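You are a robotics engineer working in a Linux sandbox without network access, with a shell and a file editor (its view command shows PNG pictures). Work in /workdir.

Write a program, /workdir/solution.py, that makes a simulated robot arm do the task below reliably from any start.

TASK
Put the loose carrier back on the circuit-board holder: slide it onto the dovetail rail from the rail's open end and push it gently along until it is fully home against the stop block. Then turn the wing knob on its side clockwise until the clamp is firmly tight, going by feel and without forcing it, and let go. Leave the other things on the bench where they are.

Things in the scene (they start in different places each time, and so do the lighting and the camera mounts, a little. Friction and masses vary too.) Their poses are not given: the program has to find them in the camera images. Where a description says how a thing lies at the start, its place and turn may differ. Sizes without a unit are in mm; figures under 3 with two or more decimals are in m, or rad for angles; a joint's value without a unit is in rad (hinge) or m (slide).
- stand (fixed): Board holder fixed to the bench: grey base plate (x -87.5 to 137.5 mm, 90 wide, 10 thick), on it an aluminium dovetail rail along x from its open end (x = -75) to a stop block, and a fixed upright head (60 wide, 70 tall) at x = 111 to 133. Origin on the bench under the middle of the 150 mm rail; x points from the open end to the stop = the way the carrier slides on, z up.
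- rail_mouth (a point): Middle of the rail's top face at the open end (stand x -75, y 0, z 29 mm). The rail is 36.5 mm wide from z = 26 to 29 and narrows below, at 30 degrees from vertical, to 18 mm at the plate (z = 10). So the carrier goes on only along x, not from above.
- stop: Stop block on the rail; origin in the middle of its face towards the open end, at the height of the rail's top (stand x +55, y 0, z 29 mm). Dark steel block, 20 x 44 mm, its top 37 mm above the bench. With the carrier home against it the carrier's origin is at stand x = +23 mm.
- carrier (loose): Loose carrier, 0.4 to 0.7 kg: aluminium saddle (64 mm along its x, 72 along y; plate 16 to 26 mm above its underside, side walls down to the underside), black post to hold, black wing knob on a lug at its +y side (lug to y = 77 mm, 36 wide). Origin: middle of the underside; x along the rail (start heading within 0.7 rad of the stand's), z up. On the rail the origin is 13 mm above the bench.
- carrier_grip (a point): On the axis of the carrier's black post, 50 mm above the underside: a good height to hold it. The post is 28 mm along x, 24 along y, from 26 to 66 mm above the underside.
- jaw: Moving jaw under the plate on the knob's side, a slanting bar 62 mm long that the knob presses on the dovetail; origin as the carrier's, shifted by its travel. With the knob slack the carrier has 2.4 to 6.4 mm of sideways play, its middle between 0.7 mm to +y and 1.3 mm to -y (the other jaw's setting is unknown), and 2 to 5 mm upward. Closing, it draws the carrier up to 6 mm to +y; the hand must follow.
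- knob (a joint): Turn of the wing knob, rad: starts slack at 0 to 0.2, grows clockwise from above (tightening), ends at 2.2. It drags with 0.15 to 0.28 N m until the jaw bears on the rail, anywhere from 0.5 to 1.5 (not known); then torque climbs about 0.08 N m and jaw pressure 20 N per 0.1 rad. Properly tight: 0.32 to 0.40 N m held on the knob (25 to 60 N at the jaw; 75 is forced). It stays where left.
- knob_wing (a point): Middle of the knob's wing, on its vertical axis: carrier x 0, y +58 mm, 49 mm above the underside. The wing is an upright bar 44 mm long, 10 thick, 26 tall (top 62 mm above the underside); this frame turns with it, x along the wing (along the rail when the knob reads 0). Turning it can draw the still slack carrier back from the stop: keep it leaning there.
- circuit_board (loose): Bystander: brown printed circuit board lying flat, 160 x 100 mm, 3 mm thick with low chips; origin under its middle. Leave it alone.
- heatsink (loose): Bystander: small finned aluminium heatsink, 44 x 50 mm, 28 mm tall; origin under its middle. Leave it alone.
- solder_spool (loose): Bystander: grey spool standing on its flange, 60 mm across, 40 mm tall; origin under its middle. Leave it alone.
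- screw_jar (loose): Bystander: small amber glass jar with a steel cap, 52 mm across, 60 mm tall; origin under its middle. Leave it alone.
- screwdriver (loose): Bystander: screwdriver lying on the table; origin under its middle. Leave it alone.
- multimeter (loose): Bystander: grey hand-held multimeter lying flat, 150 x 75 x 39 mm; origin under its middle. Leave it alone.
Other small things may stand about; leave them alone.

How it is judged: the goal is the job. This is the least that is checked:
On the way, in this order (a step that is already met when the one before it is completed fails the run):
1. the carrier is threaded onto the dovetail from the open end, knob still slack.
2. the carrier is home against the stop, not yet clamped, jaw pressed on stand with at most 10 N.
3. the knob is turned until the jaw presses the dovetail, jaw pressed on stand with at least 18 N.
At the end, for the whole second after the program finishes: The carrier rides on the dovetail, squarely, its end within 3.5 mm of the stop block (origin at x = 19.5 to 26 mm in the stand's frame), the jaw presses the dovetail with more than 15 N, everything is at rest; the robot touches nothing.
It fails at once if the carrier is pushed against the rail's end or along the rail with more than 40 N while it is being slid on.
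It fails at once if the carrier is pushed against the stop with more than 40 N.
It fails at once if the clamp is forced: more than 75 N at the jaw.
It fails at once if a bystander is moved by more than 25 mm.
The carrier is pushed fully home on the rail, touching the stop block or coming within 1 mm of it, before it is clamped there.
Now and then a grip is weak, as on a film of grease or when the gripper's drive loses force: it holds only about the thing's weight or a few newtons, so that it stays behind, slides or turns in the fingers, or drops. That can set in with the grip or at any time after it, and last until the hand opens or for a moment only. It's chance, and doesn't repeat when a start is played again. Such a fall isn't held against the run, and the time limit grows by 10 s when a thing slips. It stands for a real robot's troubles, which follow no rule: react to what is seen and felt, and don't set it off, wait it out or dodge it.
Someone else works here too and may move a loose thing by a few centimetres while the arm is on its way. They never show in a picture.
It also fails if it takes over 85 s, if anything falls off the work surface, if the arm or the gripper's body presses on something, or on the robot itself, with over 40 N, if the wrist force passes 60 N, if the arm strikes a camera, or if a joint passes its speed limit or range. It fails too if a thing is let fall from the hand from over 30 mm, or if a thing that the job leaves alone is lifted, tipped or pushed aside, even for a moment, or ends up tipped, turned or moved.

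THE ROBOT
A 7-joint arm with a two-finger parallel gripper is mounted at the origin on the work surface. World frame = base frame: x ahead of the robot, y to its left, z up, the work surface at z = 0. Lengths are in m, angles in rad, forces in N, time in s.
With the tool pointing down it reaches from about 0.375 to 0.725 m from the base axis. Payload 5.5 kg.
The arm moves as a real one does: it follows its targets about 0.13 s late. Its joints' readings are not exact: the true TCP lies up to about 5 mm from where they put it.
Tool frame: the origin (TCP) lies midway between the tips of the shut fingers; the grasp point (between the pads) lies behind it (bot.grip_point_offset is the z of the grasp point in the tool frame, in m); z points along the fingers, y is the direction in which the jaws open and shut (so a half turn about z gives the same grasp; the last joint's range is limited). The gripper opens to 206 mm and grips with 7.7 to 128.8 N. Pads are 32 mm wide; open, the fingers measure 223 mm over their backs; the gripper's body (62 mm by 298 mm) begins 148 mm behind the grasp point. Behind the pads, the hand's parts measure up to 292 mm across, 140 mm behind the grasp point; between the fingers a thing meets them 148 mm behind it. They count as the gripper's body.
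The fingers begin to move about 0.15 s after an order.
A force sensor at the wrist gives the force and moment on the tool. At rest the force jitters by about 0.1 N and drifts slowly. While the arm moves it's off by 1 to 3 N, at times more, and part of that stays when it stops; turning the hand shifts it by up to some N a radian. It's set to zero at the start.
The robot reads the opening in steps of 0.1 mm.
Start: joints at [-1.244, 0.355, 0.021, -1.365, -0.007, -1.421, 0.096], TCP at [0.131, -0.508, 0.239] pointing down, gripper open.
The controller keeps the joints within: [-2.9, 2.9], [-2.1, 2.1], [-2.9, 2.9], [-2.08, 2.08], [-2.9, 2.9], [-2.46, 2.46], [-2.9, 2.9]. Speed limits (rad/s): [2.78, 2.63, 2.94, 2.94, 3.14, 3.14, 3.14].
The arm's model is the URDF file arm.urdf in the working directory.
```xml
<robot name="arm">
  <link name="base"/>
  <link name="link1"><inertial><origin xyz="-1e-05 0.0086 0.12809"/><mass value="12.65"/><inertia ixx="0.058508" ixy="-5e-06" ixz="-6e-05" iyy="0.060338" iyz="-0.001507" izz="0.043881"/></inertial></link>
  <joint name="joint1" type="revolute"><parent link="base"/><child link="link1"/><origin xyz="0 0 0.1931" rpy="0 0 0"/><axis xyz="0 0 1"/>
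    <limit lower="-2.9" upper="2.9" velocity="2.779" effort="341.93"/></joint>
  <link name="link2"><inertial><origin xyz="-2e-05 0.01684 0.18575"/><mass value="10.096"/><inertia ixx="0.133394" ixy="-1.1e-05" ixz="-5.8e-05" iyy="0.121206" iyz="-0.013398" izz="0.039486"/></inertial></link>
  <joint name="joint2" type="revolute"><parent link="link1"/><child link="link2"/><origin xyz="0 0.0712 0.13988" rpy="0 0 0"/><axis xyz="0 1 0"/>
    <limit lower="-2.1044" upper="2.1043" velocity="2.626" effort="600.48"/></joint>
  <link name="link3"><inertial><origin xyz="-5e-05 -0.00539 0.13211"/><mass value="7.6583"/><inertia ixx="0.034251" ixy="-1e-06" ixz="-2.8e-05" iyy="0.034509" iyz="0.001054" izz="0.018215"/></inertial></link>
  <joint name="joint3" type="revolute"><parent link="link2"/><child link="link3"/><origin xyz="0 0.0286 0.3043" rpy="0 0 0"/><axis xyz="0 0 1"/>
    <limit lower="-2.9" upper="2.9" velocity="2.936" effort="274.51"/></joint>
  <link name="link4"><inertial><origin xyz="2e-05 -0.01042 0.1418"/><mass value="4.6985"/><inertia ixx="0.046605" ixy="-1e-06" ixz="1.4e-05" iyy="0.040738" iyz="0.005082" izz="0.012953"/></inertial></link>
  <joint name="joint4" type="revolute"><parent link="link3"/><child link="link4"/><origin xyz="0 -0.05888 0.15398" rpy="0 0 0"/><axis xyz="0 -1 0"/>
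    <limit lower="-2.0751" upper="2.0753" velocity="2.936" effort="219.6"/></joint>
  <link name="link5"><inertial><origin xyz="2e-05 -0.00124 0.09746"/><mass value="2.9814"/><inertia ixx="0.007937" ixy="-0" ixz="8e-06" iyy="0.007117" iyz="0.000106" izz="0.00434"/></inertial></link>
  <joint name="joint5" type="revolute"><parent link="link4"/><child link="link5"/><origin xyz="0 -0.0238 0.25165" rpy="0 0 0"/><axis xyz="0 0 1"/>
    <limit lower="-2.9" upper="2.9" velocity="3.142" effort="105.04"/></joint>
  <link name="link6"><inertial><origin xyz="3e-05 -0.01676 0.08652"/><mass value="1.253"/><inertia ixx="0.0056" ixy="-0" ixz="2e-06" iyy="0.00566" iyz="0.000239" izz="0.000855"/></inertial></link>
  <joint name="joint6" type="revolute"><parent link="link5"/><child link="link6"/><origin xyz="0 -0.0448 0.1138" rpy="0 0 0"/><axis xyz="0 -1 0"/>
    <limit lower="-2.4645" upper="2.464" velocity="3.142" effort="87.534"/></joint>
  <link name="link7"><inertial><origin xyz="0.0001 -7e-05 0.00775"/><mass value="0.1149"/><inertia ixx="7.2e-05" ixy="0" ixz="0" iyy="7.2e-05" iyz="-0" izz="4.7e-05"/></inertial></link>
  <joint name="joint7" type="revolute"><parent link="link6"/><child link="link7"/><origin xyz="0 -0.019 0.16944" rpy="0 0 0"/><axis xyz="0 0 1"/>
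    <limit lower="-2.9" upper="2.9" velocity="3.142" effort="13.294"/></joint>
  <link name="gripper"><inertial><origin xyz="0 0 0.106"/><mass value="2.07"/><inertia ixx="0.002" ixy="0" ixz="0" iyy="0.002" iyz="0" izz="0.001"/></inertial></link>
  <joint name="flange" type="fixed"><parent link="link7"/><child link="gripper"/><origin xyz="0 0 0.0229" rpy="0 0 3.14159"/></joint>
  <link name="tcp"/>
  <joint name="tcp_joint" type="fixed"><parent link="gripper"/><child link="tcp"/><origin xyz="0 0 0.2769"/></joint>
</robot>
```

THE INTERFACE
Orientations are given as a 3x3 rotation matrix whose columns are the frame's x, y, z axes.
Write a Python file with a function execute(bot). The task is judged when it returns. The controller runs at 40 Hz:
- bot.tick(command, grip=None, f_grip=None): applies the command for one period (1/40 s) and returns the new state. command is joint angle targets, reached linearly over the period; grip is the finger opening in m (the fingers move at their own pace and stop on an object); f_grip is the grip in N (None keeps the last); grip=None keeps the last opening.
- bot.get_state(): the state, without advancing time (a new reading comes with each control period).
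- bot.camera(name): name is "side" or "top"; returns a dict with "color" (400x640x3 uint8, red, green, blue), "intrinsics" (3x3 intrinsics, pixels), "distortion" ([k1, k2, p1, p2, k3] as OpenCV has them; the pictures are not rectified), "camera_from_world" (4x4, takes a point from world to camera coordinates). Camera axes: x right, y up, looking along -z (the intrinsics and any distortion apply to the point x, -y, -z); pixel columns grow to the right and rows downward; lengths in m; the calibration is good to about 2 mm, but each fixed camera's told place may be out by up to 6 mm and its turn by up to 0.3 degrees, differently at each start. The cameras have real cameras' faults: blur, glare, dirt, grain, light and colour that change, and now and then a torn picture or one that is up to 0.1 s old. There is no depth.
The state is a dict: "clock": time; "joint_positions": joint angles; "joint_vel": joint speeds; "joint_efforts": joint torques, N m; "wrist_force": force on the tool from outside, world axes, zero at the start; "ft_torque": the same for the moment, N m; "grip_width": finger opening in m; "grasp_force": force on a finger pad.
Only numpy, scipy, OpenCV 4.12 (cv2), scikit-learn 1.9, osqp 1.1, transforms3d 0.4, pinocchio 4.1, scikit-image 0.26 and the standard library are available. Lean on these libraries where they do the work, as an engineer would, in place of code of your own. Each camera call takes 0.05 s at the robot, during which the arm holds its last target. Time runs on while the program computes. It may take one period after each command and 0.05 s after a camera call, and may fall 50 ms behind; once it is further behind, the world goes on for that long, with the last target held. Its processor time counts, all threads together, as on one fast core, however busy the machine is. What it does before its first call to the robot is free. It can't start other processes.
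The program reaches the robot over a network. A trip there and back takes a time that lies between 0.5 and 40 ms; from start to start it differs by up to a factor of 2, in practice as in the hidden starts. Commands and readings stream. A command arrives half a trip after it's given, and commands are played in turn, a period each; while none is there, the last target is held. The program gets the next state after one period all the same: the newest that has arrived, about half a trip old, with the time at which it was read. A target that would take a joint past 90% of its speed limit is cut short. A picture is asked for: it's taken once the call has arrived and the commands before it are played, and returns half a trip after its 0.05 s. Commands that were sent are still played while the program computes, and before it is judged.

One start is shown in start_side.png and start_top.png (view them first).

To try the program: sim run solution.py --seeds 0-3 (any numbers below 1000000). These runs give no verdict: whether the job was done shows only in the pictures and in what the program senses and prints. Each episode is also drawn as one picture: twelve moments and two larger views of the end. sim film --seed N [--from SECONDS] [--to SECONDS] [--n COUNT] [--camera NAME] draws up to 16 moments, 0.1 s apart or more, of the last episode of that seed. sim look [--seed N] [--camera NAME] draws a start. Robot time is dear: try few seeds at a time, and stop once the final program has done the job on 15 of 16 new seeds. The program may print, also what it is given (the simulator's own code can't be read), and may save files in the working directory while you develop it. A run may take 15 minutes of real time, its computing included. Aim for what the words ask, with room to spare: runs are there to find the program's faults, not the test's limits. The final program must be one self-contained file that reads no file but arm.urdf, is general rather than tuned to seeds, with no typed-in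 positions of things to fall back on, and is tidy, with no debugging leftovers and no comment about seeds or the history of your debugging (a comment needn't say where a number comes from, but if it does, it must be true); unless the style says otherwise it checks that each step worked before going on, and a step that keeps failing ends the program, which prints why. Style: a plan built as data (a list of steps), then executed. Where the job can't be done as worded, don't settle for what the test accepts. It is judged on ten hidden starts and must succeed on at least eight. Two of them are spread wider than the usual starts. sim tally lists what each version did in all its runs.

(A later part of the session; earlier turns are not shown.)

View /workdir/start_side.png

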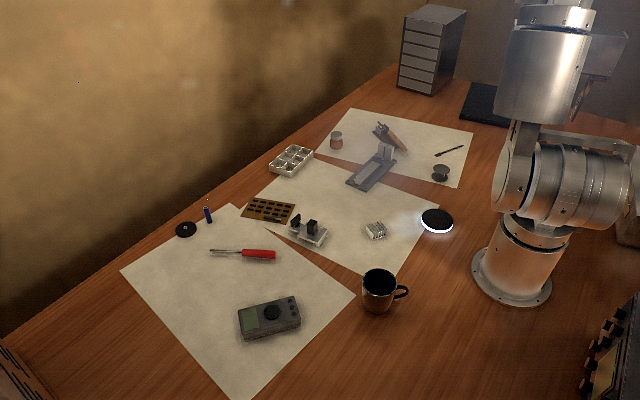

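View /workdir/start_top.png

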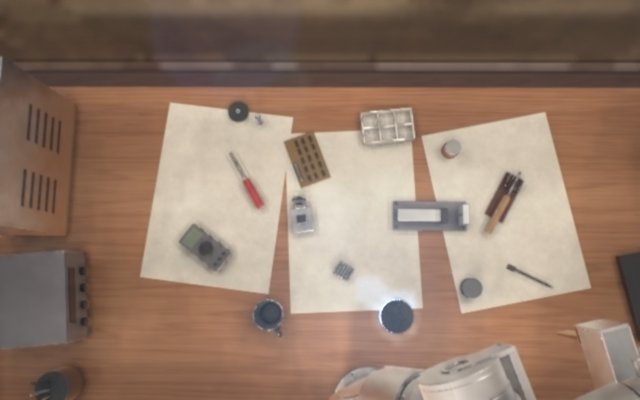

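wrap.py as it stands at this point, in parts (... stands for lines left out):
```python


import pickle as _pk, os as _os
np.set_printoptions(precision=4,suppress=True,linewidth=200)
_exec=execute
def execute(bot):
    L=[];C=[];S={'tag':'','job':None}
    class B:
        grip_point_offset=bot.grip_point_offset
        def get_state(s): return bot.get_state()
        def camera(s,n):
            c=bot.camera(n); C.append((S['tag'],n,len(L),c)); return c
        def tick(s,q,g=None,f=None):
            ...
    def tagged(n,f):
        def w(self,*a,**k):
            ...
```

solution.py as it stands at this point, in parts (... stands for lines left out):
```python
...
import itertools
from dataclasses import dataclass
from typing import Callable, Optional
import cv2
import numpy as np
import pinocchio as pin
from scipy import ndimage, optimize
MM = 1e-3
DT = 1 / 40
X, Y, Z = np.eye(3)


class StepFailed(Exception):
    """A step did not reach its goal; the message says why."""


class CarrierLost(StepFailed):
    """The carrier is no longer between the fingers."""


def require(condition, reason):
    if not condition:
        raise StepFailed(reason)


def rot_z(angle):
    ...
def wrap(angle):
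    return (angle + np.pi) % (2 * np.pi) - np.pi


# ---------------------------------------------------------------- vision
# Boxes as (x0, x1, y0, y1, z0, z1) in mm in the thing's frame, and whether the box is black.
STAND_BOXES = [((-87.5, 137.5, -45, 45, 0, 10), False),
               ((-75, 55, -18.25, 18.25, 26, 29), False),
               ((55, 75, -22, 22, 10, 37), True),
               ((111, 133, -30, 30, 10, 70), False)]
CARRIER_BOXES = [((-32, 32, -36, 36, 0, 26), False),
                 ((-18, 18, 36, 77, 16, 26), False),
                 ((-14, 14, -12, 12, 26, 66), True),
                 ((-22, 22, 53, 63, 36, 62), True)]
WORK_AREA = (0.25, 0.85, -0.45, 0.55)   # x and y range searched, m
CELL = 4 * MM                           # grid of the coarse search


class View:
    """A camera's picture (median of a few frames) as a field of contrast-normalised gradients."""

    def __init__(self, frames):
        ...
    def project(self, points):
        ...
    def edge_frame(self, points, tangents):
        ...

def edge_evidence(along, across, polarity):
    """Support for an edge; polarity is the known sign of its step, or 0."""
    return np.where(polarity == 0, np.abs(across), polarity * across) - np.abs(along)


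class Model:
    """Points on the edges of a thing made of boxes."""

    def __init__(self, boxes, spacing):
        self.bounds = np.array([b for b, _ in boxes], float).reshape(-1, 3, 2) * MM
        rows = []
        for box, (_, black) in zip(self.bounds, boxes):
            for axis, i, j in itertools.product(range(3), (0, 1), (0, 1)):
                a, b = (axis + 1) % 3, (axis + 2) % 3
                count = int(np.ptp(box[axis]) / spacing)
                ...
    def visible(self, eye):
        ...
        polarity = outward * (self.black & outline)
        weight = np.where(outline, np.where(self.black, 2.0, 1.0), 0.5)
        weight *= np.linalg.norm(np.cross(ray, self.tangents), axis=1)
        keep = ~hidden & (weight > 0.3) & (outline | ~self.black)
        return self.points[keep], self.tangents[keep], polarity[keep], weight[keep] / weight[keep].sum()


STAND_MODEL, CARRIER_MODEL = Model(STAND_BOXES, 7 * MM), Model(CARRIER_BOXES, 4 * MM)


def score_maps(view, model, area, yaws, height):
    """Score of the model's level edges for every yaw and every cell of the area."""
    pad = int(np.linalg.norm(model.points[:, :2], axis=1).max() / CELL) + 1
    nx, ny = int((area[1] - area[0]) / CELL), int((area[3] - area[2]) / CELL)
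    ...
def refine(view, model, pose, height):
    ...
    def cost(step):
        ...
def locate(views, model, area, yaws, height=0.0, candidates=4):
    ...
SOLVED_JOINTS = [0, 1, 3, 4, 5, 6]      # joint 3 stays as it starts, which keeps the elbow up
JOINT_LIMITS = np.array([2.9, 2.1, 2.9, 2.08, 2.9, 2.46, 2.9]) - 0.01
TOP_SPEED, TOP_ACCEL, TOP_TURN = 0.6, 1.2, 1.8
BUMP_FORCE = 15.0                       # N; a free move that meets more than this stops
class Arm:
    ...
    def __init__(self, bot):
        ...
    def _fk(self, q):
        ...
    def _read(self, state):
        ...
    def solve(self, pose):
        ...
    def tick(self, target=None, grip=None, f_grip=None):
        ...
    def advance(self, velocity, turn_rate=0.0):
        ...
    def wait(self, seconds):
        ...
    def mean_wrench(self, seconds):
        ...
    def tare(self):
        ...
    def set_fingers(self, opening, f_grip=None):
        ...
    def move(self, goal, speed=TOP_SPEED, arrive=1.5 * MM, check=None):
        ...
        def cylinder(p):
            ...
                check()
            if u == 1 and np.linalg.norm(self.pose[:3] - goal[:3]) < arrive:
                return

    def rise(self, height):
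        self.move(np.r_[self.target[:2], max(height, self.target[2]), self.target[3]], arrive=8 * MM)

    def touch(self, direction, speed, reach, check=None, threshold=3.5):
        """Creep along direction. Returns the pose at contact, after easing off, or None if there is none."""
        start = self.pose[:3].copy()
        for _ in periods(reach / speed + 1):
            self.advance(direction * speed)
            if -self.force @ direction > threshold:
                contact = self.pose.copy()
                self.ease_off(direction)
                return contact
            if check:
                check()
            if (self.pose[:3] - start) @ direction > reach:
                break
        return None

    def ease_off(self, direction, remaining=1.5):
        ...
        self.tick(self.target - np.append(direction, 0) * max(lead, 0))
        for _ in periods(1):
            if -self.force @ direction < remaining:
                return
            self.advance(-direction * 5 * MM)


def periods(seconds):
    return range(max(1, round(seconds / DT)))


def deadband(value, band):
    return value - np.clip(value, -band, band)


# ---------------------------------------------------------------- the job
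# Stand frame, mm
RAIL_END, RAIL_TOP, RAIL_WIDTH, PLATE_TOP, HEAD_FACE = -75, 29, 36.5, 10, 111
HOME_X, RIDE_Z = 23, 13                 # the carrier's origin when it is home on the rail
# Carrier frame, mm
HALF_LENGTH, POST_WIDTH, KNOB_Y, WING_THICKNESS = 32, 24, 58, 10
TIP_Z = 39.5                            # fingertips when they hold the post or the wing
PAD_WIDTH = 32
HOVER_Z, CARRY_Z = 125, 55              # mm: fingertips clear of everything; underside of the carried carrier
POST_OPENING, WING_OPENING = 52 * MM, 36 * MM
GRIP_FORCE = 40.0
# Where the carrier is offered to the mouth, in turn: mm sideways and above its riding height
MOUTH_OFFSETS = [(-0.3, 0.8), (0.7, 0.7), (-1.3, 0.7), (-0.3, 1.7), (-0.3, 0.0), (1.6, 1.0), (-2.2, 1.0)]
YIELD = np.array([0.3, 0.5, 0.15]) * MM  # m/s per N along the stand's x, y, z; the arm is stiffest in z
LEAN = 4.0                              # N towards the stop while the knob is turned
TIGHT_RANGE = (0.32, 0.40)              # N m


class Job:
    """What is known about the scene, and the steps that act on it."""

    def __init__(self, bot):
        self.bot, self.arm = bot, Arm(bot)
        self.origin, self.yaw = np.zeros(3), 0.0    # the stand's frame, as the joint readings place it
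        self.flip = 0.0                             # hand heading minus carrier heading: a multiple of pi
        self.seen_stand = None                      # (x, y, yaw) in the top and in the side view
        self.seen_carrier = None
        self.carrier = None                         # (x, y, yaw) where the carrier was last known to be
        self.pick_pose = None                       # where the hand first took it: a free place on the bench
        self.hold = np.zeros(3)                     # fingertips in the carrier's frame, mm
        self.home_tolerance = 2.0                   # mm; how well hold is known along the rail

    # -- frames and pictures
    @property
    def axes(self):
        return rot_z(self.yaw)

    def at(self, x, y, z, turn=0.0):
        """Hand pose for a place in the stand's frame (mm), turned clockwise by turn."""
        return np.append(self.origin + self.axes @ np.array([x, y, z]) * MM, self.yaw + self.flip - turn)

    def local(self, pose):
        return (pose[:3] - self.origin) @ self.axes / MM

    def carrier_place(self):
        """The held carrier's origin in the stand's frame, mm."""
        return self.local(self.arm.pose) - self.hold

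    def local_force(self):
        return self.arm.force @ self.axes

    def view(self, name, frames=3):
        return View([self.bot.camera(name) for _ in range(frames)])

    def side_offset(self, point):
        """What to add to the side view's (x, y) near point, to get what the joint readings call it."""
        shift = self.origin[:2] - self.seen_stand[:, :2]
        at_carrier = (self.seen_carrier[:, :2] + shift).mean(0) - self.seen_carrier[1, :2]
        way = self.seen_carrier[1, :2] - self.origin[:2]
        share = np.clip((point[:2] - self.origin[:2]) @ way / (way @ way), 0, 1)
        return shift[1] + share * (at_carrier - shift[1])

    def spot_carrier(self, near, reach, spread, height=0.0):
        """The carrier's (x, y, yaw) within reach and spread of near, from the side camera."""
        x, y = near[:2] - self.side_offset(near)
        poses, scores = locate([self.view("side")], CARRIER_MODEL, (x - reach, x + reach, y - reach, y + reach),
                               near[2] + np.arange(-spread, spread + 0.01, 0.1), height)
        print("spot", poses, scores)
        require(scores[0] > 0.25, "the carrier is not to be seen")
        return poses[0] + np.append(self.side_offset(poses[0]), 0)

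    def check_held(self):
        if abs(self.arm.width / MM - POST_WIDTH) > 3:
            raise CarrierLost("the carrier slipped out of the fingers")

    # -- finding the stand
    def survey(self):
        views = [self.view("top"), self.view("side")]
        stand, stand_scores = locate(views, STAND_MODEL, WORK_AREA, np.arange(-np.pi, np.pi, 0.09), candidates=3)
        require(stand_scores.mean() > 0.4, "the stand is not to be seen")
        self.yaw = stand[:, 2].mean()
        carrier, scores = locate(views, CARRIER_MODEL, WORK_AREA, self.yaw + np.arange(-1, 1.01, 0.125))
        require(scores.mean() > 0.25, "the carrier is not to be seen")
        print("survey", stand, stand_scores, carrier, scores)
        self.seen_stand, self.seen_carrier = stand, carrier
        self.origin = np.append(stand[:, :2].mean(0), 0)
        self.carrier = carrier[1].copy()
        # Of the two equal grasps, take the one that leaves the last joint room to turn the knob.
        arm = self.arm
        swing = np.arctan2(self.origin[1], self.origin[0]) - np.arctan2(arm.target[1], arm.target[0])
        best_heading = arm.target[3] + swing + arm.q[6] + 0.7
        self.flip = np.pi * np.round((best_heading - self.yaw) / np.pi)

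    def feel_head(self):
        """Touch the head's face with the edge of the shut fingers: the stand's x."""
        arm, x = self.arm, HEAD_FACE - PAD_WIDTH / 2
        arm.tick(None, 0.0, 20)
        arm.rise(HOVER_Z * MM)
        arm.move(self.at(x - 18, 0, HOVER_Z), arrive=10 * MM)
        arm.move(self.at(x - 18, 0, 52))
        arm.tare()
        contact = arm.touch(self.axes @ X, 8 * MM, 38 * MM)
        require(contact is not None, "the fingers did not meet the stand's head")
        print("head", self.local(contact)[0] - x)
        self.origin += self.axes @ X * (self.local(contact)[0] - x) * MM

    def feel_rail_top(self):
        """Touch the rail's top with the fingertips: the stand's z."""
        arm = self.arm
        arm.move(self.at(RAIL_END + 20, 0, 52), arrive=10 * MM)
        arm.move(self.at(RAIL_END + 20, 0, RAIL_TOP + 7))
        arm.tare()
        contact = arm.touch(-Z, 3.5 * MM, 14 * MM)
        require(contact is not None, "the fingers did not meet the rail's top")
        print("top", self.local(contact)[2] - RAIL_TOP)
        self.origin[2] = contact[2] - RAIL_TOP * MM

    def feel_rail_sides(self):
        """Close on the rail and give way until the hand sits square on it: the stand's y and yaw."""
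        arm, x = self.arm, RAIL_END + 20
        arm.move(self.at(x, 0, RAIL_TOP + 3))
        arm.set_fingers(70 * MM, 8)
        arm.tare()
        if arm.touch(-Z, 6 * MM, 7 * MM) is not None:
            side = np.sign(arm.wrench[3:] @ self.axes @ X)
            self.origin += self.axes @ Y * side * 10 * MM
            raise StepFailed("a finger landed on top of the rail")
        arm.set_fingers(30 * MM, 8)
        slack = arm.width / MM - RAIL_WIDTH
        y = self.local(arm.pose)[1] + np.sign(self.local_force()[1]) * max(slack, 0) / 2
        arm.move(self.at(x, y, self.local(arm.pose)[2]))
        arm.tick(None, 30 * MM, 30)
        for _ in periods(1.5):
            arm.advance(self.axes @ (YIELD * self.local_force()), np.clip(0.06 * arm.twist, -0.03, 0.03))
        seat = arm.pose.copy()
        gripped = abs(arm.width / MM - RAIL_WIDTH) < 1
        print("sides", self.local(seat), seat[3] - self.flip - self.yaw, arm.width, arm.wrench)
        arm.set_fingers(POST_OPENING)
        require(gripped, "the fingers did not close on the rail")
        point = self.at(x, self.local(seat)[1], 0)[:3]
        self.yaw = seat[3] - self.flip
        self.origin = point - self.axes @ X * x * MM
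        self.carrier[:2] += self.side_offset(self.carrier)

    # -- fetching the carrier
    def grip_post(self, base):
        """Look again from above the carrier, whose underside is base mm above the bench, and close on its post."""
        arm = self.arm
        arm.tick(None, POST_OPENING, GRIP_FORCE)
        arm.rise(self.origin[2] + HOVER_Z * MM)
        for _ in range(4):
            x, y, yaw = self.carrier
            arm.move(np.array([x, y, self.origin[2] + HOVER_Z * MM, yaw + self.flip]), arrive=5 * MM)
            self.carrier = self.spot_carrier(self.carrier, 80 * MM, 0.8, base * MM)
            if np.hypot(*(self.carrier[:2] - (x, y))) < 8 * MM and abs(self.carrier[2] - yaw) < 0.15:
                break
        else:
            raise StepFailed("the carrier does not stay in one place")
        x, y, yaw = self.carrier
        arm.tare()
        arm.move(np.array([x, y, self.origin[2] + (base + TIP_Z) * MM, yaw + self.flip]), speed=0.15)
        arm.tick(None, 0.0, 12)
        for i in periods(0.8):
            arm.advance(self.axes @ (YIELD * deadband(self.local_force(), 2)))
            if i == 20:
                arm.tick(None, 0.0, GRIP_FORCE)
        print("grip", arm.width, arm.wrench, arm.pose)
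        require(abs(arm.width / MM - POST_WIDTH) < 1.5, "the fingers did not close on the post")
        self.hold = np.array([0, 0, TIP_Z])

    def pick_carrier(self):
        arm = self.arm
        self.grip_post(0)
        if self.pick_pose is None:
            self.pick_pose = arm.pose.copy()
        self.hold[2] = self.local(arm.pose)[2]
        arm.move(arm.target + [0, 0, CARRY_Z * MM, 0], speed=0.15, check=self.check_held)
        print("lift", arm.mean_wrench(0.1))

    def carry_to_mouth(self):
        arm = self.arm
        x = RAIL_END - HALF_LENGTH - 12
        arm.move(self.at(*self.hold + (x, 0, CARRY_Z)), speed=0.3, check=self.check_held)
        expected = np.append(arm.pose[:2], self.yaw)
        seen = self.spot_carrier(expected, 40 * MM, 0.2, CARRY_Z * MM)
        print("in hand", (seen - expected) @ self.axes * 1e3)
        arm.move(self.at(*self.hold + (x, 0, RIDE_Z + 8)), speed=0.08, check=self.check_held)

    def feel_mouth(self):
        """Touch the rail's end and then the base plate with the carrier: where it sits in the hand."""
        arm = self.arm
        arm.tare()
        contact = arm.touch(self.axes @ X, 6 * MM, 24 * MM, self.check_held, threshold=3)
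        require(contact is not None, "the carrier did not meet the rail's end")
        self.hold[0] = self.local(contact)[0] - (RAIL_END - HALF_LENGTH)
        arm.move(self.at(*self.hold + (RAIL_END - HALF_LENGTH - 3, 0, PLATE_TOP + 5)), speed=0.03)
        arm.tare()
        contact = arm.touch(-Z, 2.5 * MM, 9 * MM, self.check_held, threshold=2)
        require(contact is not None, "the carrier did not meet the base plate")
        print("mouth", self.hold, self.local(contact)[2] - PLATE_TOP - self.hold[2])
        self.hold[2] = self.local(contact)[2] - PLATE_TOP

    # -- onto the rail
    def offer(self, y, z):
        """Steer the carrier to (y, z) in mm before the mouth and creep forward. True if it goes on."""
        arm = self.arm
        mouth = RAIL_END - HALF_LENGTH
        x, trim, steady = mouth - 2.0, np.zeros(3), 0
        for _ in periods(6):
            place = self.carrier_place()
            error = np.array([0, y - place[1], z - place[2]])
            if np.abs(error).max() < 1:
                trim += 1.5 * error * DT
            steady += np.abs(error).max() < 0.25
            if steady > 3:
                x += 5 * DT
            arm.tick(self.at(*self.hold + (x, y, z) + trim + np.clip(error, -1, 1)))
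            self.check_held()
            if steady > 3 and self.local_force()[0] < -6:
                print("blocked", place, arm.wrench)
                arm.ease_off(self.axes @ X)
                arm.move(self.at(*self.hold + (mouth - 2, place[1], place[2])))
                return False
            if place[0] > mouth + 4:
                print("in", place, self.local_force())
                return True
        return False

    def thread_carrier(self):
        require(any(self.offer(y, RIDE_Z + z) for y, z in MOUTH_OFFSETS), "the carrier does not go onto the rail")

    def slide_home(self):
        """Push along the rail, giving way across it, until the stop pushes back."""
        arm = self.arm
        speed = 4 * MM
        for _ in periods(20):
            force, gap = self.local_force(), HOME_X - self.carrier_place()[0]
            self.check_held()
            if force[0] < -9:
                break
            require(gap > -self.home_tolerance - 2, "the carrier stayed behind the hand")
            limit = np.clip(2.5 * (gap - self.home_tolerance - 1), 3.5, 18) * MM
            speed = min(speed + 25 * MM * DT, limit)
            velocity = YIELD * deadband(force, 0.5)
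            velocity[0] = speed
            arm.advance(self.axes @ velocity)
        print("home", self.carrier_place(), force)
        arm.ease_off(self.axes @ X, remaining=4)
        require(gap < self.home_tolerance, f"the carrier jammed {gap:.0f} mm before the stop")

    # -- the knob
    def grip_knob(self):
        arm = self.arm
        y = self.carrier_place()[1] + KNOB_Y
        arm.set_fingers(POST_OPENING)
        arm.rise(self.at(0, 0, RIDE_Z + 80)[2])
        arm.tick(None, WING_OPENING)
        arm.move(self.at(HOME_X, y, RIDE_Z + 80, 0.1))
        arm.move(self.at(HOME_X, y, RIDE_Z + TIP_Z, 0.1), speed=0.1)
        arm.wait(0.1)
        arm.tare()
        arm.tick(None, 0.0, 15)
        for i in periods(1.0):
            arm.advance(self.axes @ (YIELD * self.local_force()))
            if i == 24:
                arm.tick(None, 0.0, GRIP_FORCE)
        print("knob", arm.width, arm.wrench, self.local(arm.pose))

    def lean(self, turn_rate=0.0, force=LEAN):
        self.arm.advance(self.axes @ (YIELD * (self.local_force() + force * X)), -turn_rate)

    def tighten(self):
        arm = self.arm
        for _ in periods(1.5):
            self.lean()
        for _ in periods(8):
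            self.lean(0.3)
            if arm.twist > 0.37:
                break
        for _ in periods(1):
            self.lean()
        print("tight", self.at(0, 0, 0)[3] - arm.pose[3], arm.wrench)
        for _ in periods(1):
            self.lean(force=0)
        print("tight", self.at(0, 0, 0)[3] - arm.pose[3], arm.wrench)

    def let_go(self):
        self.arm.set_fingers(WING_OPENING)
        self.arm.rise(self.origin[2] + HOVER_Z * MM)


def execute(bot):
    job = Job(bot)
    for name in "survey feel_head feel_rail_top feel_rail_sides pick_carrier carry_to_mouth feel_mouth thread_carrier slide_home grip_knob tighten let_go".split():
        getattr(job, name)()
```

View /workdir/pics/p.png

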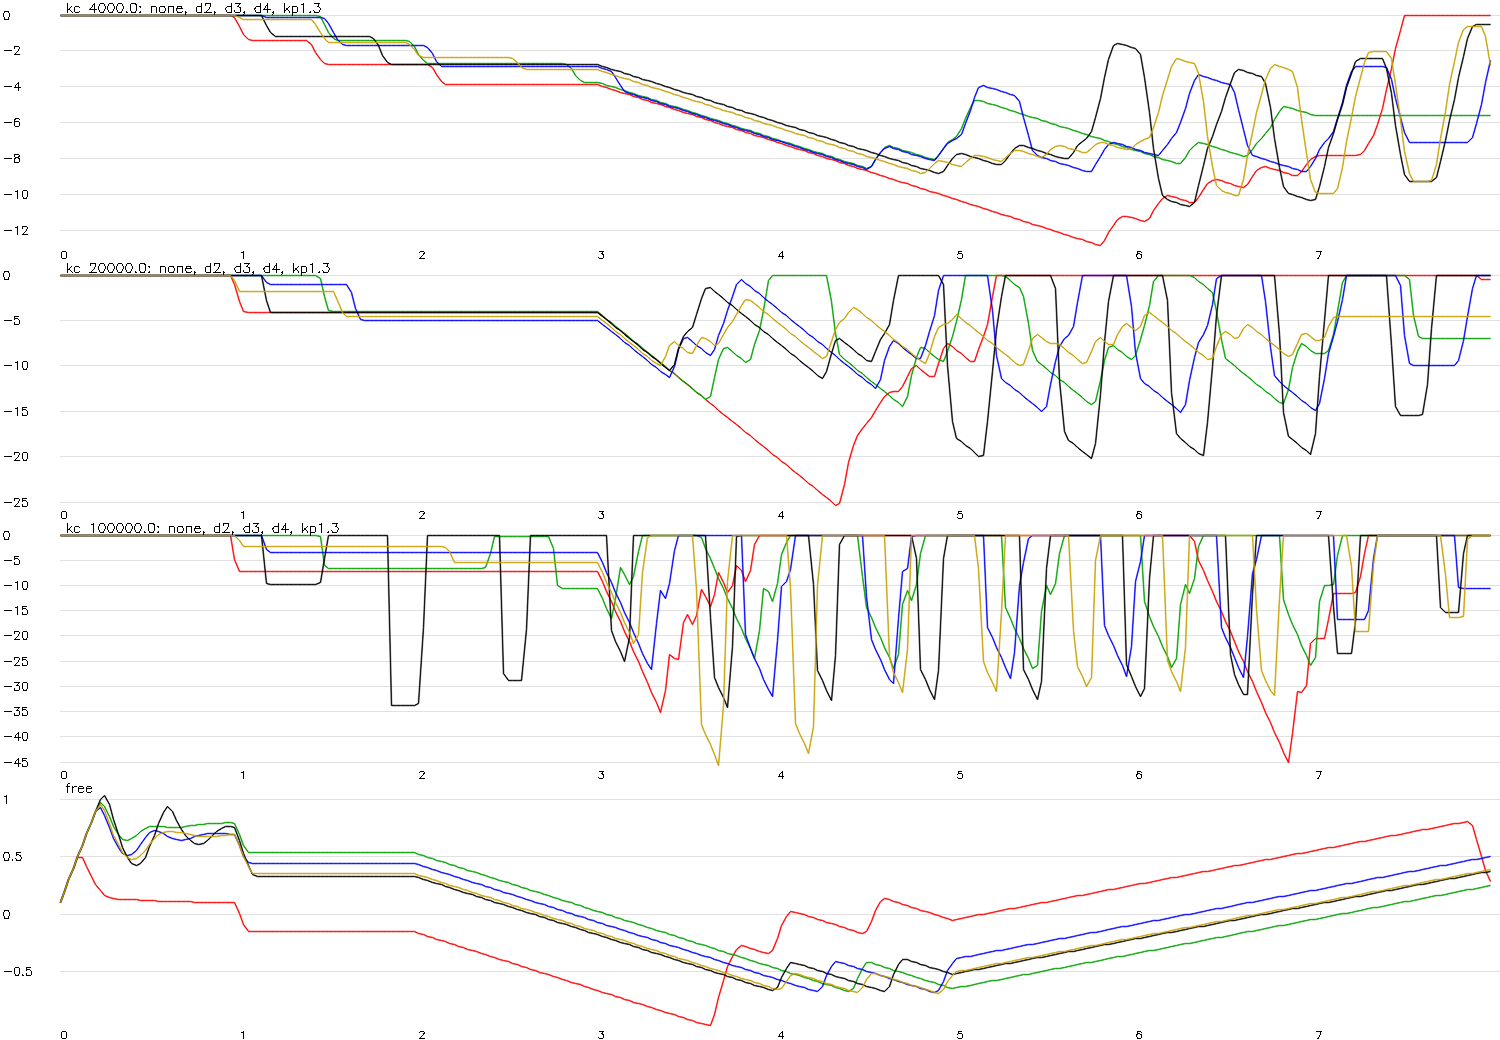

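```bash
cd /workdir; python3 - <<'E'
s=open('vis.py').read()
s=s.replace('''WORK_AREA = (0.25, 0.85, -0.45, 0.55) ''','''FINGER_BOXES = [(-16, 16, -21, -12, 39, 190), (-16, 16, 12, 21, 39, 190)]   # on the carrier's post
WORK_AREA = (0.28, 0.80, -0.40, 0.55) ''')
s=s.replace('''    """Points on the edges of a thing made of boxes."""

    def __init__(self, boxes, spacing):
        self.bounds = np.array([b for b, _ in boxes], float).reshape(-1, 3, 2) * MM''','''    """Points on the edges of a thing made of boxes. Covers are further boxes that only hide edges."""

    def __init__(self, boxes, spacing, covers=()):
        self.bounds = np.array([*(b for b, _ in boxes), *covers], float).reshape(-1, 3, 2) * MM''')
s=s.replace('''STAND_MODEL, CARRIER_MODEL = Model(STAND_BOXES, 7 * MM), Model(CARRIER_BOXES, 4 * MM)''','''STAND_MODEL = Model(STAND_BOXES, 7 * MM)
CARRIER_MODEL = Model(CARRIER_BOXES, 4 * MM)
HELD_CARRIER_MODEL = Model(CARRIER_BOXES, 4 * MM, FINGER_BOXES)''')
open('vis.py','w').write(s)

s=open('body.py').read()
a=s.index('    def touch(self');b=s.index('def periods')
s=s[:a]+'''    def touch(self, direction, speed, reach, threshold=3.5, check=None):
        """Creep along direction. Returns the pose at contact, after drawing back, or None if there is none."""
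        start = self.pose[:3].copy()
        for _ in periods(reach / speed + 1):
            self.advance(direction * speed)
            if -self.force @ direction > threshold:
                contact = self.pose.copy()
                self.draw_back(direction)
                return contact
            if check:
                check()
            if (self.pose[:3] - start) @ direction > reach:
                break
        return None

    def draw_back(self, direction):
        """Leave a contact. The joints' friction keeps up the push until the target is some mm behind."""
        lead = (self.target - self.pose)[:3] @ direction
        self.tick(self.target - np.append(direction, 0) * (lead + 2 * MM))
        for _ in periods(0.3):
            if -self.force @ direction < 2:
                return
            self.advance(-direction * 10 * MM)


'''+s[b:]
a=s.index('# ---------------------------------------------------------------- the job')
s=s[:a]+'''# ---------------------------------------------------------------- the job
# Stand frame, mm
RAIL_END, RAIL_TOP, RAIL_WIDTH, PLATE_END, PLATE_TOP, HEAD_FACE = -75, 29, 36.5, -87.5, 10, 111
HOME_X, RIDE_Z = 23, 13                 # the carrier's origin when it is home on the rail
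# Carrier frame, mm
HALF_LENGTH, POST_WIDTH, KNOB_Y, WING_THICKNESS = 32, 24, 58, 10
TIP_Z = 39.5                            # the fingertips when they hold the post or the wing
# The carrier's x in the stand's frame, mm
CLEAR_X = PLATE_END - HALF_LENGTH       # just clear of the stand
MOUTH_X = RAIL_END - HALF_LENGTH        # touching the rail's end
RIDING_X = RAIL_END + 6                 # far enough on to lie level by itself
PAD_WIDTH = 32                          # mm
HOVER_Z, CARRY_Z = 125, 55              # mm: fingertips clear of everything; underside of the carried carrier
POST_OPENING, WING_OPENING = 52 * MM, 34 * MM
GRIP_FORCE = 40.0
# Where the carrier is offered to the mouth, in turn: mm sideways and above its riding height
MOUTH_OFFSETS = [(-0.3, 0.8), (0.8, 0.7), (-1.4, 0.7), (-0.3, 1.8), (-0.3, 0.0), (1.8, 1.0), (-2.4, 1.0)]
YIELD = np.array([0.3, 0.5, 0.15]) * MM  # m/s per N along the stand's x, y, z; the arm is stiffest in z
HOME_PUSH = 9.0                         # N against the stop
LEAN = (3.0, 8.0)                       # N against the stop while the knob is turned: least and most
TIGHT = (0.34, 0.40)                    # N m held on the knob
KNOB_RANGE = 2.2


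class Job:
    """What is known about the scene, and the steps that act on it."""

    def __init__(self, bot):
        self.bot, self.arm = bot, Arm(bot)
        self.origin, self.yaw = np.zeros(3), 0.0    # the stand's frame, as the joint readings place it
        self.flip = 0.0                             # hand heading minus carrier heading: a multiple of pi
        self.seen_stand = self.seen_carrier = None  # (x, y, yaw) in the top view and in the side view
        self.carrier = None                         # (x, y, yaw) where the carrier was last known to be
        self.free_place = None                      # hand pose at the first pick: the bench is clear there
        self.hold = np.zeros(3)                     # the fingertips in the carrier's frame, mm
        self.hold_error = 0.0                       # how far off hold may be along the rail, mm
        self.on_rail = False
        self.knob = None                            # (x, y, turn) at which to grip the wing, mm and rad

    # -- frames and pictures
    @property
    def axes(self):
        return rot_z(self.yaw)

    def at(self, x, y, z, turn=0.0):
        """Hand pose for a place in the stand's frame (mm), turned clockwise by turn."""
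        return np.append(self.origin + self.axes @ np.array([x, y, z]) * MM, self.yaw + self.flip - turn)

    def carrying_at(self, x, y, z):
        """Hand pose that puts the held carrier's origin at a place in the stand's frame (mm)."""
        return self.at(*(self.hold + (x, y, z)))

    def local(self, pose):
        """A pose's place in the stand's frame, mm."""
        return (pose[:3] - self.origin) @ self.axes / MM

    def carrier_place(self):
        return self.local(self.arm.pose) - self.hold

    def local_force(self):
        return self.arm.force @ self.axes

    def turn(self):
        return self.yaw + self.flip - self.arm.pose[3]

    def view(self, name):
        return View([self.bot.camera(name) for _ in range(3)])

    def side_offset(self, point):
        """What to add to the side view's (x, y) near point to get what the joint readings call it."""
        shift = self.origin[:2] - self.seen_stand[:, :2]
        at_carrier = (self.seen_carrier[:, :2] + shift).mean(0) - self.seen_carrier[1, :2]
        way = self.seen_carrier[1, :2] - self.origin[:2]
        share = np.clip((point[:2] - self.origin[:2]) @ way / (way @ way), 0, 1)
        return shift[1] + share * (at_carrier - shift[1])

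    def spot(self, view, model, near, reach, spread, height):
        """The carrier's (x, y, yaw) within reach and spread of near in a side view, and its score."""
        x, y = near[:2] - self.side_offset(near)
        poses, scores = locate([view], model, (x - reach, x + reach, y - reach, y + reach),
                               near[2] + np.arange(-spread, spread + 0.01, 0.1), height * MM, candidates=2)
        dbg("spot", poses, scores)
        return poses[0] + np.append(self.side_offset(poses[0]), 0), scores[0]

    def over_stand(self, pose):
        x, y, _ = self.local(pose)
        return CLEAR_X < x < HEAD_FACE and abs(y) < 30

    def holding(self):
        return abs(self.arm.width / MM - POST_WIDTH) < 3

    def check_held(self):
        require(self.holding(), "the carrier slipped out of the fingers")
        self.carrier = self.arm.pose[[0, 1, 3]] - (0, 0, self.flip)

    def check_seated(self):
        """See whether the carried carrier still hangs where it was gripped."""
        self.check_held()
        seen, score = self.spot(self.view("side"), HELD_CARRIER_MODEL, self.carrier, 36 * MM, 0.1, CARRY_Z)
        dbg("in hand", (seen - self.carrier) @ self.axes * 1e3)
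        require(score < 0.3 or np.hypot(*(seen - self.carrier)[:2]) < 10 * MM, "the carrier slid in the fingers")

    # -- finding the stand
    def survey(self):
        views = [self.view("top"), self.view("side")]
        stand, scores = locate(views, STAND_MODEL, WORK_AREA, np.arange(-np.pi, np.pi, 0.1), candidates=2)
        require(scores.mean() > 0.4, "the stand is not to be seen")
        dbg("survey", stand.ravel(), scores)
        self.yaw = stand[:, 2].mean()
        carrier, scores = locate(views, CARRIER_MODEL, WORK_AREA, self.yaw + np.arange(-1, 1.01, 0.125))
        require(scores.mean() > 0.25, "the carrier is not to be seen")
        dbg("survey", carrier.ravel(), scores)
        self.seen_stand, self.seen_carrier = stand, carrier
        self.origin = np.append(stand[:, :2].mean(0), 0)
        # Of the two equal grasps, take the one that leaves the last joint room to turn the knob.
        arm = self.arm
        swing = np.arctan2(self.origin[1], self.origin[0]) - np.arctan2(arm.target[1], arm.target[0])
        best_heading = arm.target[3] + swing + arm.q[6] + KNOB_RANGE / 3
        self.flip = np.pi * np.round((best_heading - self.yaw) / np.pi)

    def feel_head(self):
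        """Touch the head's face with the edge of the shut fingers: the stand's x."""
        arm, x = self.arm, HEAD_FACE - PAD_WIDTH / 2
        arm.tick(None, 0.0, 20)
        arm.move(self.at(x - 18, 0, HOVER_Z), arrive=10 * MM)
        arm.move(self.at(x - 18, 0, 52), arrive=3 * MM)
        arm.tare()
        contact = arm.touch(self.axes @ X, 9 * MM, 42 * MM)
        require(contact is not None, "the fingers did not meet the stand's head")
        dbg("head", self.local(contact)[0] - x)
        self.origin += self.axes @ X * (self.local(contact)[0] - x) * MM

    def feel_rail_top(self):
        """Touch the rail's top with the fingertips: the stand's z."""
        arm = self.arm
        arm.move(self.at(RAIL_END + 20, 0, 52), arrive=15 * MM)
        arm.move(self.at(RAIL_END + 20, 0, RAIL_TOP + 8), speed=0.05)
        arm.tare()
        contact = arm.touch(-Z, 4 * MM, 15 * MM)
        require(contact is not None, "the fingers did not meet the rail's top")
        dbg("top", self.local(contact)[2] - RAIL_TOP)
        self.origin[2] = contact[2] - RAIL_TOP * MM

    def feel_rail_sides(self):
        """Close lightly on the rail and centre the hand on it: the stand's y."""
        arm, x = self.arm, RAIL_END + 20
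        arm.move(self.at(x, 0, RAIL_TOP + 3))
        arm.set_fingers(72 * MM, 8)
        arm.tare()
        if arm.touch(-Z, 6 * MM, 6.5 * MM) is not None:
            raise StepFailed("a finger landed on something beside the rail")
        z = self.local(arm.target)[2]
        arm.set_fingers(30 * MM)
        for _ in range(3):
            slack = arm.width / MM - RAIL_WIDTH
            y = self.local(arm.pose)[1] + np.sign(self.local_force()[1]) * max(slack, 0) / 2
            dbg("sides", y, slack, arm.wrench)
            if slack < 0.6:
                break
            arm.move(self.at(x, y, z))
            arm.wait(0.15)
        arm.set_fingers(POST_OPENING)
        require(abs(slack) < 1, "the fingers did not close on the rail")
        self.origin += self.axes @ Y * y * MM
        self.carrier = self.seen_carrier[1] + np.append(self.side_offset(self.seen_carrier[1]), 0)

    # -- fetching the carrier
    def find_carrier(self):
        """Hover over the carrier, looking again until it is still there. Returns its underside's height, mm."""
        for _ in range(4):
            before = self.carrier
            self.arm.move(np.r_[before[:2], self.at(0, 0, HOVER_Z)[2], before[2] + self.flip], arrive=8 * MM)
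            view, base = self.view("side"), 0
            seen, score = self.spot(view, CARRIER_MODEL, before, 90 * MM, 0.8, base)
            if self.over_stand(seen):
                raised, _ = self.spot(view, CARRIER_MODEL, seen, 24 * MM, 0.1, RIDE_Z)
                base = np.interp(self.local(raised)[0], (CLEAR_X - 10, RIDING_X), (0, RIDE_Z))
                seen = seen + (raised - seen) * base / RIDE_Z
            require(score > 0.25, "the carrier is not to be seen")
            self.carrier = seen
            if np.hypot(*(seen - before)[:2]) < 10 * MM and abs(seen[2] - before[2]) < 0.2:
                return base
        raise StepFailed("the carrier does not stay in one place")

    def grip_post(self):
        arm = self.arm
        self.clear_hand(POST_OPENING)
        base = self.find_carrier()
        x, y, yaw = self.carrier
        goal = np.array([x, y, self.at(0, 0, base + TIP_Z)[2], yaw + self.flip])
        self.on_rail = self.over_stand(goal) and self.local(goal)[0] > RIDING_X
        if self.on_rail:
            goal = self.at(self.local(goal)[0], 0, RIDE_Z + TIP_Z)
        arm.tare()
        arm.move(goal, speed=0.15)
        self.close_gently()
        dbg("grip", arm.width, arm.wrench, self.local(arm.pose))
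        require(abs(arm.width / MM - POST_WIDTH) < 1.5, "the fingers did not close on the post")
        self.hold, self.hold_error = np.array([0, 0, self.local(arm.pose)[2] - base]), 6.0
        require(self.on_rail or not self.over_stand(goal), "the carrier lies askew on the stand's end")
        if self.free_place is None:
            self.free_place = arm.pose.copy()

    def close_gently(self):
        """Shut the fingers lightly, giving way sideways, and only then grip."""
        arm = self.arm
        arm.tick(None, 0.0, 10)
        for _ in periods(0.35):
            arm.advance(self.axes @ (YIELD * deadband(self.local_force(), 3)))
        arm.tick(None, 0.0, GRIP_FORCE)
        arm.wait(0.2)

    def lift_carrier(self):
        arm = self.arm
        arm.move(arm.target + (0, 0, CARRY_Z * MM, 0), speed=0.15, check=self.check_held)
        self.check_seated()

    def carry_to_mouth(self):
        self.arm.move(self.carrying_at(CLEAR_X, 0, CARRY_Z), speed=0.35, check=self.check_held)
        self.check_seated()
        self.arm.move(self.carrying_at(CLEAR_X + 2, 0, RIDE_Z + 8), speed=0.08, check=self.check_held)

    def feel_mouth(self):
        """Touch the rail's end and then the base plate with the carrier: where it sits in the hand."""
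        arm = self.arm
        arm.tare()
        contact = arm.touch(self.axes @ X, 8 * MM, 22 * MM, 3, self.check_held)
        require(contact is not None, "the carrier did not meet the rail's end")
        self.hold[0], self.hold_error = self.local(contact)[0] - MOUTH_X, 2.0
        arm.move(self.carrying_at(MOUTH_X - 3.5, 0, RIDE_Z + 8))
        arm.tare()
        contact = arm.touch(-Z, 10 * MM, 6 * MM, 3, self.check_held)
        if contact is None:
            contact = arm.touch(-Z, 3 * MM, 8 * MM, 2, self.check_held)
        require(contact is not None, "the carrier did not meet the base plate")
        shift = self.local(contact)[2] - PLATE_TOP - self.hold[2]
        dbg("mouth", self.hold, shift)
        require(abs(shift) < 3, "the carrier has shifted in the fingers")
        self.hold[2] += shift

    # -- onto the rail
    def offer(self, y, z):
        """Hold the carrier at (y, z) mm before the mouth and creep forward. True if it goes on."""
        arm = self.arm
        arm.move(self.carrying_at(MOUTH_X - 3.5, y, z), arrive=0.4 * MM)
        blocked = arm.touch(self.axes @ X, 5 * MM, MOUTH_X * MM - self.carrier_place()[0] * MM + 3 * MM,
                            6, self.check_held)
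        dbg("offer", y, z, self.carrier_place(), blocked if blocked is None else self.local(blocked) - self.hold, self.local_force())
        return blocked is None and self.carrier_place()[0] > MOUTH_X + 2

    def thread_carrier(self):
        require(any(self.offer(y, RIDE_Z + z) for y, z in MOUTH_OFFSETS), "the carrier does not go onto the rail")

    def slide_home(self):
        """Push along the rail, giving way across it, until the stop pushes back."""
        arm, speed = self.arm, 4 * MM
        for _ in periods(20):
            self.check_held()
            force, x = self.local_force(), self.carrier_place()[0]
            self.on_rail = x > RIDING_X
            if force[0] < -HOME_PUSH:
                break
            require(x < HOME_X + self.hold_error + 1, "the carrier stayed behind the hand")
            limit = np.clip(2.5 * (HOME_X - self.hold_error - 1 - x), 4, 24) * MM
            speed = min(speed + 20 * MM * DT, limit)
            velocity = YIELD * deadband(force, 0.5)
            velocity[0] = speed
            arm.advance(self.axes @ velocity)
        dbg("home", self.carrier_place(), force)
        arm.tick(arm.target - np.append(self.axes @ X, 0) * speed * 0.13)
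        require(force[0] < -HOME_PUSH and x > HOME_X - self.hold_error,
                f"the carrier jammed {HOME_X - x:.0f} mm before the stop")
        self.knob = (HOME_X, self.carrier_place()[1] + KNOB_Y, 0.1)

    # -- the knob
    def reach_knob(self):
        x, y, turn = self.knob
        self.clear_hand(POST_OPENING, RIDE_Z + 78)
        self.arm.tick(None, WING_OPENING)
        self.arm.move(self.at(x, y, RIDE_Z + 78, turn), arrive=4 * MM)
        self.arm.move(self.at(x, y, RIDE_Z + TIP_Z, turn), speed=0.1)

    def lean(self, turn_rate=0.0):
        """One period of following the knob while keeping the carrier against the stop."""
        force = self.local_force()
        force[0] += np.clip(-force[0], *LEAN)
        if self.local(self.arm.target)[0] > HOME_X + 4:
            force[0] = min(force[0], 0)
        self.arm.advance(self.axes @ (YIELD * force), -turn_rate)

    def wing_slack(self):
        return self.arm.width / MM - WING_THICKNESS

    def stroke(self, rate, torque):
        """Grip the wing, turn it up to torque and let go. Returns the wrench held on it at the end."""
        arm = self.arm
        arm.tare()
        self.close_gently()
        require(abs(self.wing_slack()) < 3, "the fingers did not close on the wing")
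        recent = [0.0] * 3
        while np.mean(recent) < torque and self.wing_slack() < 1.5 and np.linalg.norm(arm.force) < 20:
            require(self.turn() < KNOB_RANGE - 0.2, "the knob does not get tight")
            self.lean(rate)
            recent = recent[1:] + [arm.twist]
        for _ in periods(0.2):
            self.lean()
        held, lag = arm.mean_wrench(0.1), max(self.wing_slack(), 0) / PAD_WIDTH
        dbg("stroke", round(self.turn(), 3), self.local(arm.pose), held[:3] @ self.axes, held[5], lag)
        # A weak grip gapes and leaves the wing behind the hand, so the next grip starts from the wing's turn.
        again = np.append(arm.pose[:3] + held[:3] * 0.05 * MM, arm.pose[3] + lag)
        arm.tick(None, (WING_THICKNESS + 8) * MM)
        arm.wait(0.2)
        arm.move(again)
        arm.wait(0.1)
        return held

    def tighten(self):
        """Side loads on the knob press the jaw too and add to the torque. Letting go sheds them, so the
        knob is turned in strokes until it holds the torque with little else acting on it."""
        self.stroke(0.35, 0.36)
        for _ in range(5):
            held = self.stroke(0.2, 0.36)

    def let_go(self):
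        self.clear_hand(WING_OPENING)

    # -- recoveries
    def clear_hand(self, opening=None, height=HOVER_Z):
        """Let go of whatever is held and draw the fingers up."""
        arm = self.arm
        if opening is not None and abs(arm.width - opening) > 2 * MM:
            arm.set_fingers(opening)
        arm.rise(self.at(0, 0, height)[2])

    def put_carrier_down(self):
        """A carrier that sits badly in the hand is set down where it was found, to be gripped afresh."""
        arm = self.arm
        if self.on_rail or self.free_place is None or not self.holding():
            return
        if self.over_stand(arm.pose) and self.carrier_place()[2] < CARRY_Z / 2:
            while self.carrier_place()[0] > MOUTH_X - self.hold_error - 3:
                self.check_held()
                require(np.linalg.norm(arm.force) < 30, "the carrier is stuck on the rail")
                arm.advance(self.axes @ (YIELD * deadband(self.local_force(), 3) - 15 * MM * X))
        above = self.free_place + (0, 0, CARRY_Z * MM, 0)
        arm.rise(above[2])
        arm.move(above, speed=0.35, check=self.check_held)
        arm.tick(None, 0.0, 15)
        arm.move(self.free_place + (0, 0, 28 * MM, 0), speed=0.1, check=self.check_held)
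        arm.tare()
        arm.touch(-Z, 15 * MM, 30 * MM, 3, self.check_held)
        self.check_held()


# ---------------------------------------------------------------- the plan
@dataclass
class Step:
    name: str
    action: Callable[[Job], None]
    recovery: Optional[Callable[[Job], None]] = None    # run after a failure
    resume_at: Optional[str] = None                     # where to go on after it; by default this step
    skip_on_rail: bool = False                          # needless for a carrier that is gripped on the rail
    tries: int = 3


GRIP = "grip the carrier's post"
PLAN = [
    Step("find the stand and the carrier", Job.survey),
    Step("feel the stand's head", Job.feel_head, Job.clear_hand, tries=2),
    Step("feel the rail's top", Job.feel_rail_top, Job.clear_hand, tries=2),
    Step("feel the rail's sides", Job.feel_rail_sides, tries=2),
    Step(GRIP, Job.grip_post, Job.put_carrier_down, tries=4),
    Step("lift the carrier", Job.lift_carrier, Job.put_carrier_down, GRIP, skip_on_rail=True),
    Step("carry it to the rail's open end", Job.carry_to_mouth, Job.put_carrier_down, GRIP, skip_on_rail=True),
    Step("feel the rail's mouth with it", Job.feel_mouth, Job.put_carrier_down, GRIP, skip_on_rail=True),
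    Step("thread it onto the rail", Job.thread_carrier, Job.put_carrier_down, GRIP, skip_on_rail=True),
    Step("slide it home against the stop", Job.slide_home, Job.put_carrier_down, GRIP),
    Step("reach for the knob", Job.reach_knob, tries=2),
    Step("tighten the knob", Job.tighten),
    Step("let go", Job.let_go, tries=2),
]


def execute(bot):
    job = Job(bot)
    names = [step.name for step in PLAN]
    failures = dict.fromkeys(names, 0)
    index = 0
    while index < len(PLAN):
        step = PLAN[index]
        try:
            if not (step.skip_on_rail and job.on_rail):
                step.action(job)
            index += 1
        except StepFailed as error:
            failures[step.name] += 1
            if failures[step.name] >= step.tries:
                print(f"Giving up: could not {step.name}: {error}.")
                return
            print(f"Could not {step.name}: {error}. Trying again.")
            try:
                if step.recovery:
                    step.recovery(job)
            except StepFailed as setback:
                print(f"While recovering: {setback}.")
            index = names.index(step.resume_at or step.name)
    print("The carrier is home and clamped.")
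'''
open('body.py','w').write(s)
s=open('head.py').read()
a=s.index('class CarrierLost');b=s.index('def require');open('head.py','w').write(s[:a]+s[b:])
s=open('wrap.py').read()
s=s.replace("_exec=execute","_exec=execute\ndef dbg(*a): print('   ',*a)")
open('wrap.py','w').write(s)
E
cat > build.sh <<'E'
cat head.py vis.py body.py > src.py; grep -v '^ *dbg(' src.py > solution.py; cat src.py wrap.py $1 > dev.py
E
sh build.sh; sim run dev.py --seeds 0-2
```

```text
seed 0: ran (59.53 s, 2.98 s of it while the program computed)
  peaks (forces smoothed over 0.04 s; joint_speed as a share of its limit): {'wrist_N': 23.08, 'joint_speed': 0.34}
  printed:
    [0.0] survey
        survey [ 0.5187 -0.067  -1.8621  0.5101 -0.0567 -1.8444] [0.7012 0.5341]
        survey [ 0.5418  0.3782 -1.0287  0.5241  0.3742 -1.0226] [0.328  0.4584]
    [3.2] feel_head
        head 8.027499545599383
    [10.3] feel_rail_top
        top 1.473522477470869
    [14.0] feel_rail_sides
        sides 8.739524599201518 11.415999999999997 [15.142  -6.7115 -9.9205 -1.9505 -4.1809 -0.1493]
        sides 8.8101473281617 0.041999999999994486 [-3.9593  1.8973 10.8691  0.5625  1.2529 -0.1798]
    [18.0] grip_post
        spot [[ 0.525   0.3737 -1.0101]] [0.3539]
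        grip 0.023837 [-1.064   1.4064  2.4883  0.4757  0.098   0.0447] [-426.1482 -102.9894   39.6489]
    [22.2] lift_carrier
        spot [[ 0.5275  0.373  -1.0288]] [0.3974]
        in hand [  0.0991   1.2431 -18.8166]
    [23.6] carry_to_mouth
        spot [[ 0.5432  0.0602 -1.9054]] [0.4585]
        in hand [ -3.115   -0.0552 -56.6152]
    [26.5] feel_mouth
        mouth [ 5.0837  0.     39.6489] -0.32613797389701205
    [32.4] thread_carrier
        offer -0.3 13.8 [-103.9482   -0.2336   13.8413] None [0.1195 0.0104 0.178 ]
    [34.5] slide_home
        home [22.8777 -1.2216 13.8094] [-9.4731 -1.8291  0.8602]
    [41.4] reach_knob
    [43.9] tighten
        stroke 0.754 [22.9957 57.2747 51.8838] [-8.8163  2.9297 -0.0086] 0.3904121587755303 0.0
        stroke 0.786 [22.9883 57.4972 52.8671] [-8.4468 -0.531  -0.604 ] 0.4109572650821178 0.0
        stroke 0.81 [22.8433 57.2871 52.8407] [ 0.0164 -1.372  -0.1719] 0.4505897420196799 0.0
        stroke 0.836 [22.7713 57.487  52.9431] [-3.2324 -0.3156  7.4947] 0.46628325775998586 0.0
        stroke 0.845 [22.6719 57.2831 52.984 ] [ 4.462  -3.6378 -9.8854] 0.4975340511911791 0.0
        stroke 0.872 [22.5878 57.4626 53.0964] [ 1.3718  2.0809 12.9524] 0.5204609001621815 0.0
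    [57.0] let_go
    The carrier is home and clamped.
    log 130522
seed 1: ran (58.86 s, 2.63 s of it while the program computed)
  peaks (forces smoothed over 0.04 s; joint_speed as a share of its limit): {'wrist_N': 22.05, 'joint_speed': 0.54}
  printed:
    [0.0] survey
        survey [ 0.569   0.0719 -1.3057  0.5729  0.0545 -1.2958] [0.6531 0.4976]
        survey [ 0.4928  0.2568 -1.9382  0.4917  0.2473 -1.9314] [0.3774 0.539 ]
    [2.9] feel_head
        head 7.668031586501542
    [10.4] feel_rail_top
        top 1.5639464047631755
    [14.1] feel_rail_sides
        sides 6.575917972878664 7.060000000000002 [ 16.8243  -0.0326 -14.8216  -0.0924  -4.6409  -0.0585]
        sides 6.658130210189566 -0.07900000000000063 [-3.967  -0.8401 13.059  -0.2805  1.2694  0.0766]
    [18.1] grip_post
        spot [[ 0.4917  0.2474 -1.9336]] [0.5395]
        grip 0.023837 [-0.1049  1.6242  0.9666  0.4035 -0.0706  0.0409] [-203.5137  -25.129    39.7662]
    [21.9] lift_carrier
        spot [[ 0.4929  0.2467 -1.9428]] [0.4691]
        in hand [ 0.6502 -0.3937 -9.5678]
    [22.9] carry_to_mouth
        spot [[ 0.5411  0.1725 -1.3309]] [0.4639]
        in hand [ -1.3334   1.845  -28.0748]
    [25.5] feel_mouth
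        mouth [-2.2625  0.     39.7662] 0.3297456272705688
    [29.6] thread_carrier
        offer -0.3 13.8 [-103.9377   -0.467    13.9024] None [-0.1439 -0.0323 -0.0383]
    [31.7] slide_home
        home [22.7755 -0.4172 13.7742] [-9.29    0.172   2.0305]
    [38.7] reach_knob
    [41.2] tighten
        stroke 1.19 [21.8413 59.7978 51.9258] [-10.2238   1.026    0.8425] 0.35487231779670164 0.0
        stroke 1.504 [20.7558 60.7248 51.7597] [-8.2202  0.5852  0.2989] 0.3613784434383548 0.0
        stroke 1.532 [20.5485 60.6153 51.8043] [-1.1734  2.5111  6.8582] 0.39466446877536676 0.0
        stroke 1.553 [20.2715 59.7206 51.4115] [ 2.7275 -5.0576 -8.6871] 0.4123150814761942 0.0
        stroke 1.587 [20.4407 59.6101 51.1467] [-1.2641  0.46    2.4172] 0.4393172359529265 0.0
        stroke 1.611 [20.4261 59.5983 51.1377] [-2.0164  0.4444  0.7656] 0.4642837629507504 0.0
    [56.4] let_go
    The carrier is home and clamped.
    log 155022
seed 2: ran (61.8 s, 2.68 s of it while the program computed)
  peaks (forces smoothed over 0.04 s; joint_speed as a share of its limit): {'wrist_N': 22.47, 'joint_speed': 0.31}; upsets: ['carrier was moved 19 mm at 18.9 s']
  printed:
    [0.0] survey
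        survey [ 0.5124  0.0119 -1.8047  0.5146  0.0216 -1.8154] [0.6158 0.5441]
        survey [ 0.5321  0.2918 -1.6929  0.5251  0.2967 -1.7059] [0.4262 0.4876]
    [2.9] feel_head
        head 9.225579109890248
    [10.1] feel_rail_top
        top 1.4571389438050844
    [13.9] feel_rail_sides
        sides -1.1394275198142327 -0.07900000000000063 [-11.8175  12.0366  10.1078   3.6501   3.7418  -0.2521]
    [17.6] grip_post
        spot [[ 0.5416  0.2879 -1.7012]] [0.476]
        spot [[ 0.5414  0.2874 -1.6918]] [0.4746]
        grip 0.023837 [ 0.5845 -0.5478  1.3103 -0.1168 -0.3379 -0.0284] [-268.2237  -32.8256   39.7785]
    [22.0] lift_carrier
    Could not lift the carrier: the carrier slipped out of the fingers. Trying again.
    [22.5] grip_post
        spot [[ 0.5454  0.2842 -1.7222]] [0.4721]
        grip 0.023837 [ 0.938   0.9068  3.1867  0.2716 -0.5465  0.0189] [-266.0111  -28.2857   39.6883]
    [25.9] lift_carrier
        spot [[ 0.549   0.2824 -1.7677]] [0.3327]
        in hand [  0.826    2.8322 -45.6362]
    [27.3] carry_to_mouth
        spot [[ 0.5403  0.1356 -1.8389]] [0.3865]
        in hand [ -0.1206  -0.1752 -26.7266]
    [29.8] feel_mouth
        mouth [ 1.7674  0.     39.6883] -0.13150347713285981
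    [35.0] thread_carrier
        offer -0.3 13.8 [-103.9325   -0.2373   13.8312] None [-0.4158  0.5305  0.0784]
    [37.1] slide_home
        home [22.8263 -0.1309 13.8522] [-9.0007 -0.7063  0.8965]
    [44.2] reach_knob
    [46.6] tighten
        stroke 0.93 [23.3127 58.1306 51.9157] [-10.1153   4.1717  -1.5512] 0.36843259792150235 0.0
        stroke 0.96 [22.5827 58.881  52.7087] [0.0941 0.6707 9.2852] 0.37933758003346274 0.0
        stroke 0.993 [22.6051 58.862  53.1298] [-0.3683  0.3018  0.6294] 0.4132177696243891 0.0
        stroke 1.021 [22.6144 58.8092 53.1095] [ 0.7549 -1.8516  1.2073] 0.4308516832605586 0.0
        stroke 1.044 [22.8968 58.4311 52.8959] [0.3421 1.7066 1.8731] 0.4512428182585772 0.0
        stroke 1.063 [23.1222 58.3157 53.1627] [-2.0431 -0.0072 -0.3497] 0.45044103340592917 0.0
    [59.3] let_go
    The carrier is home and clamped.
    log 118276
seed 0 drawn, picture: /workdir/pics/film_22_0.png
seed 1 drawn, picture: /workdir/pics/film_22_1.png
seed 2 drawn, picture: /workdir/pics/film_22_2.png
3 run
```

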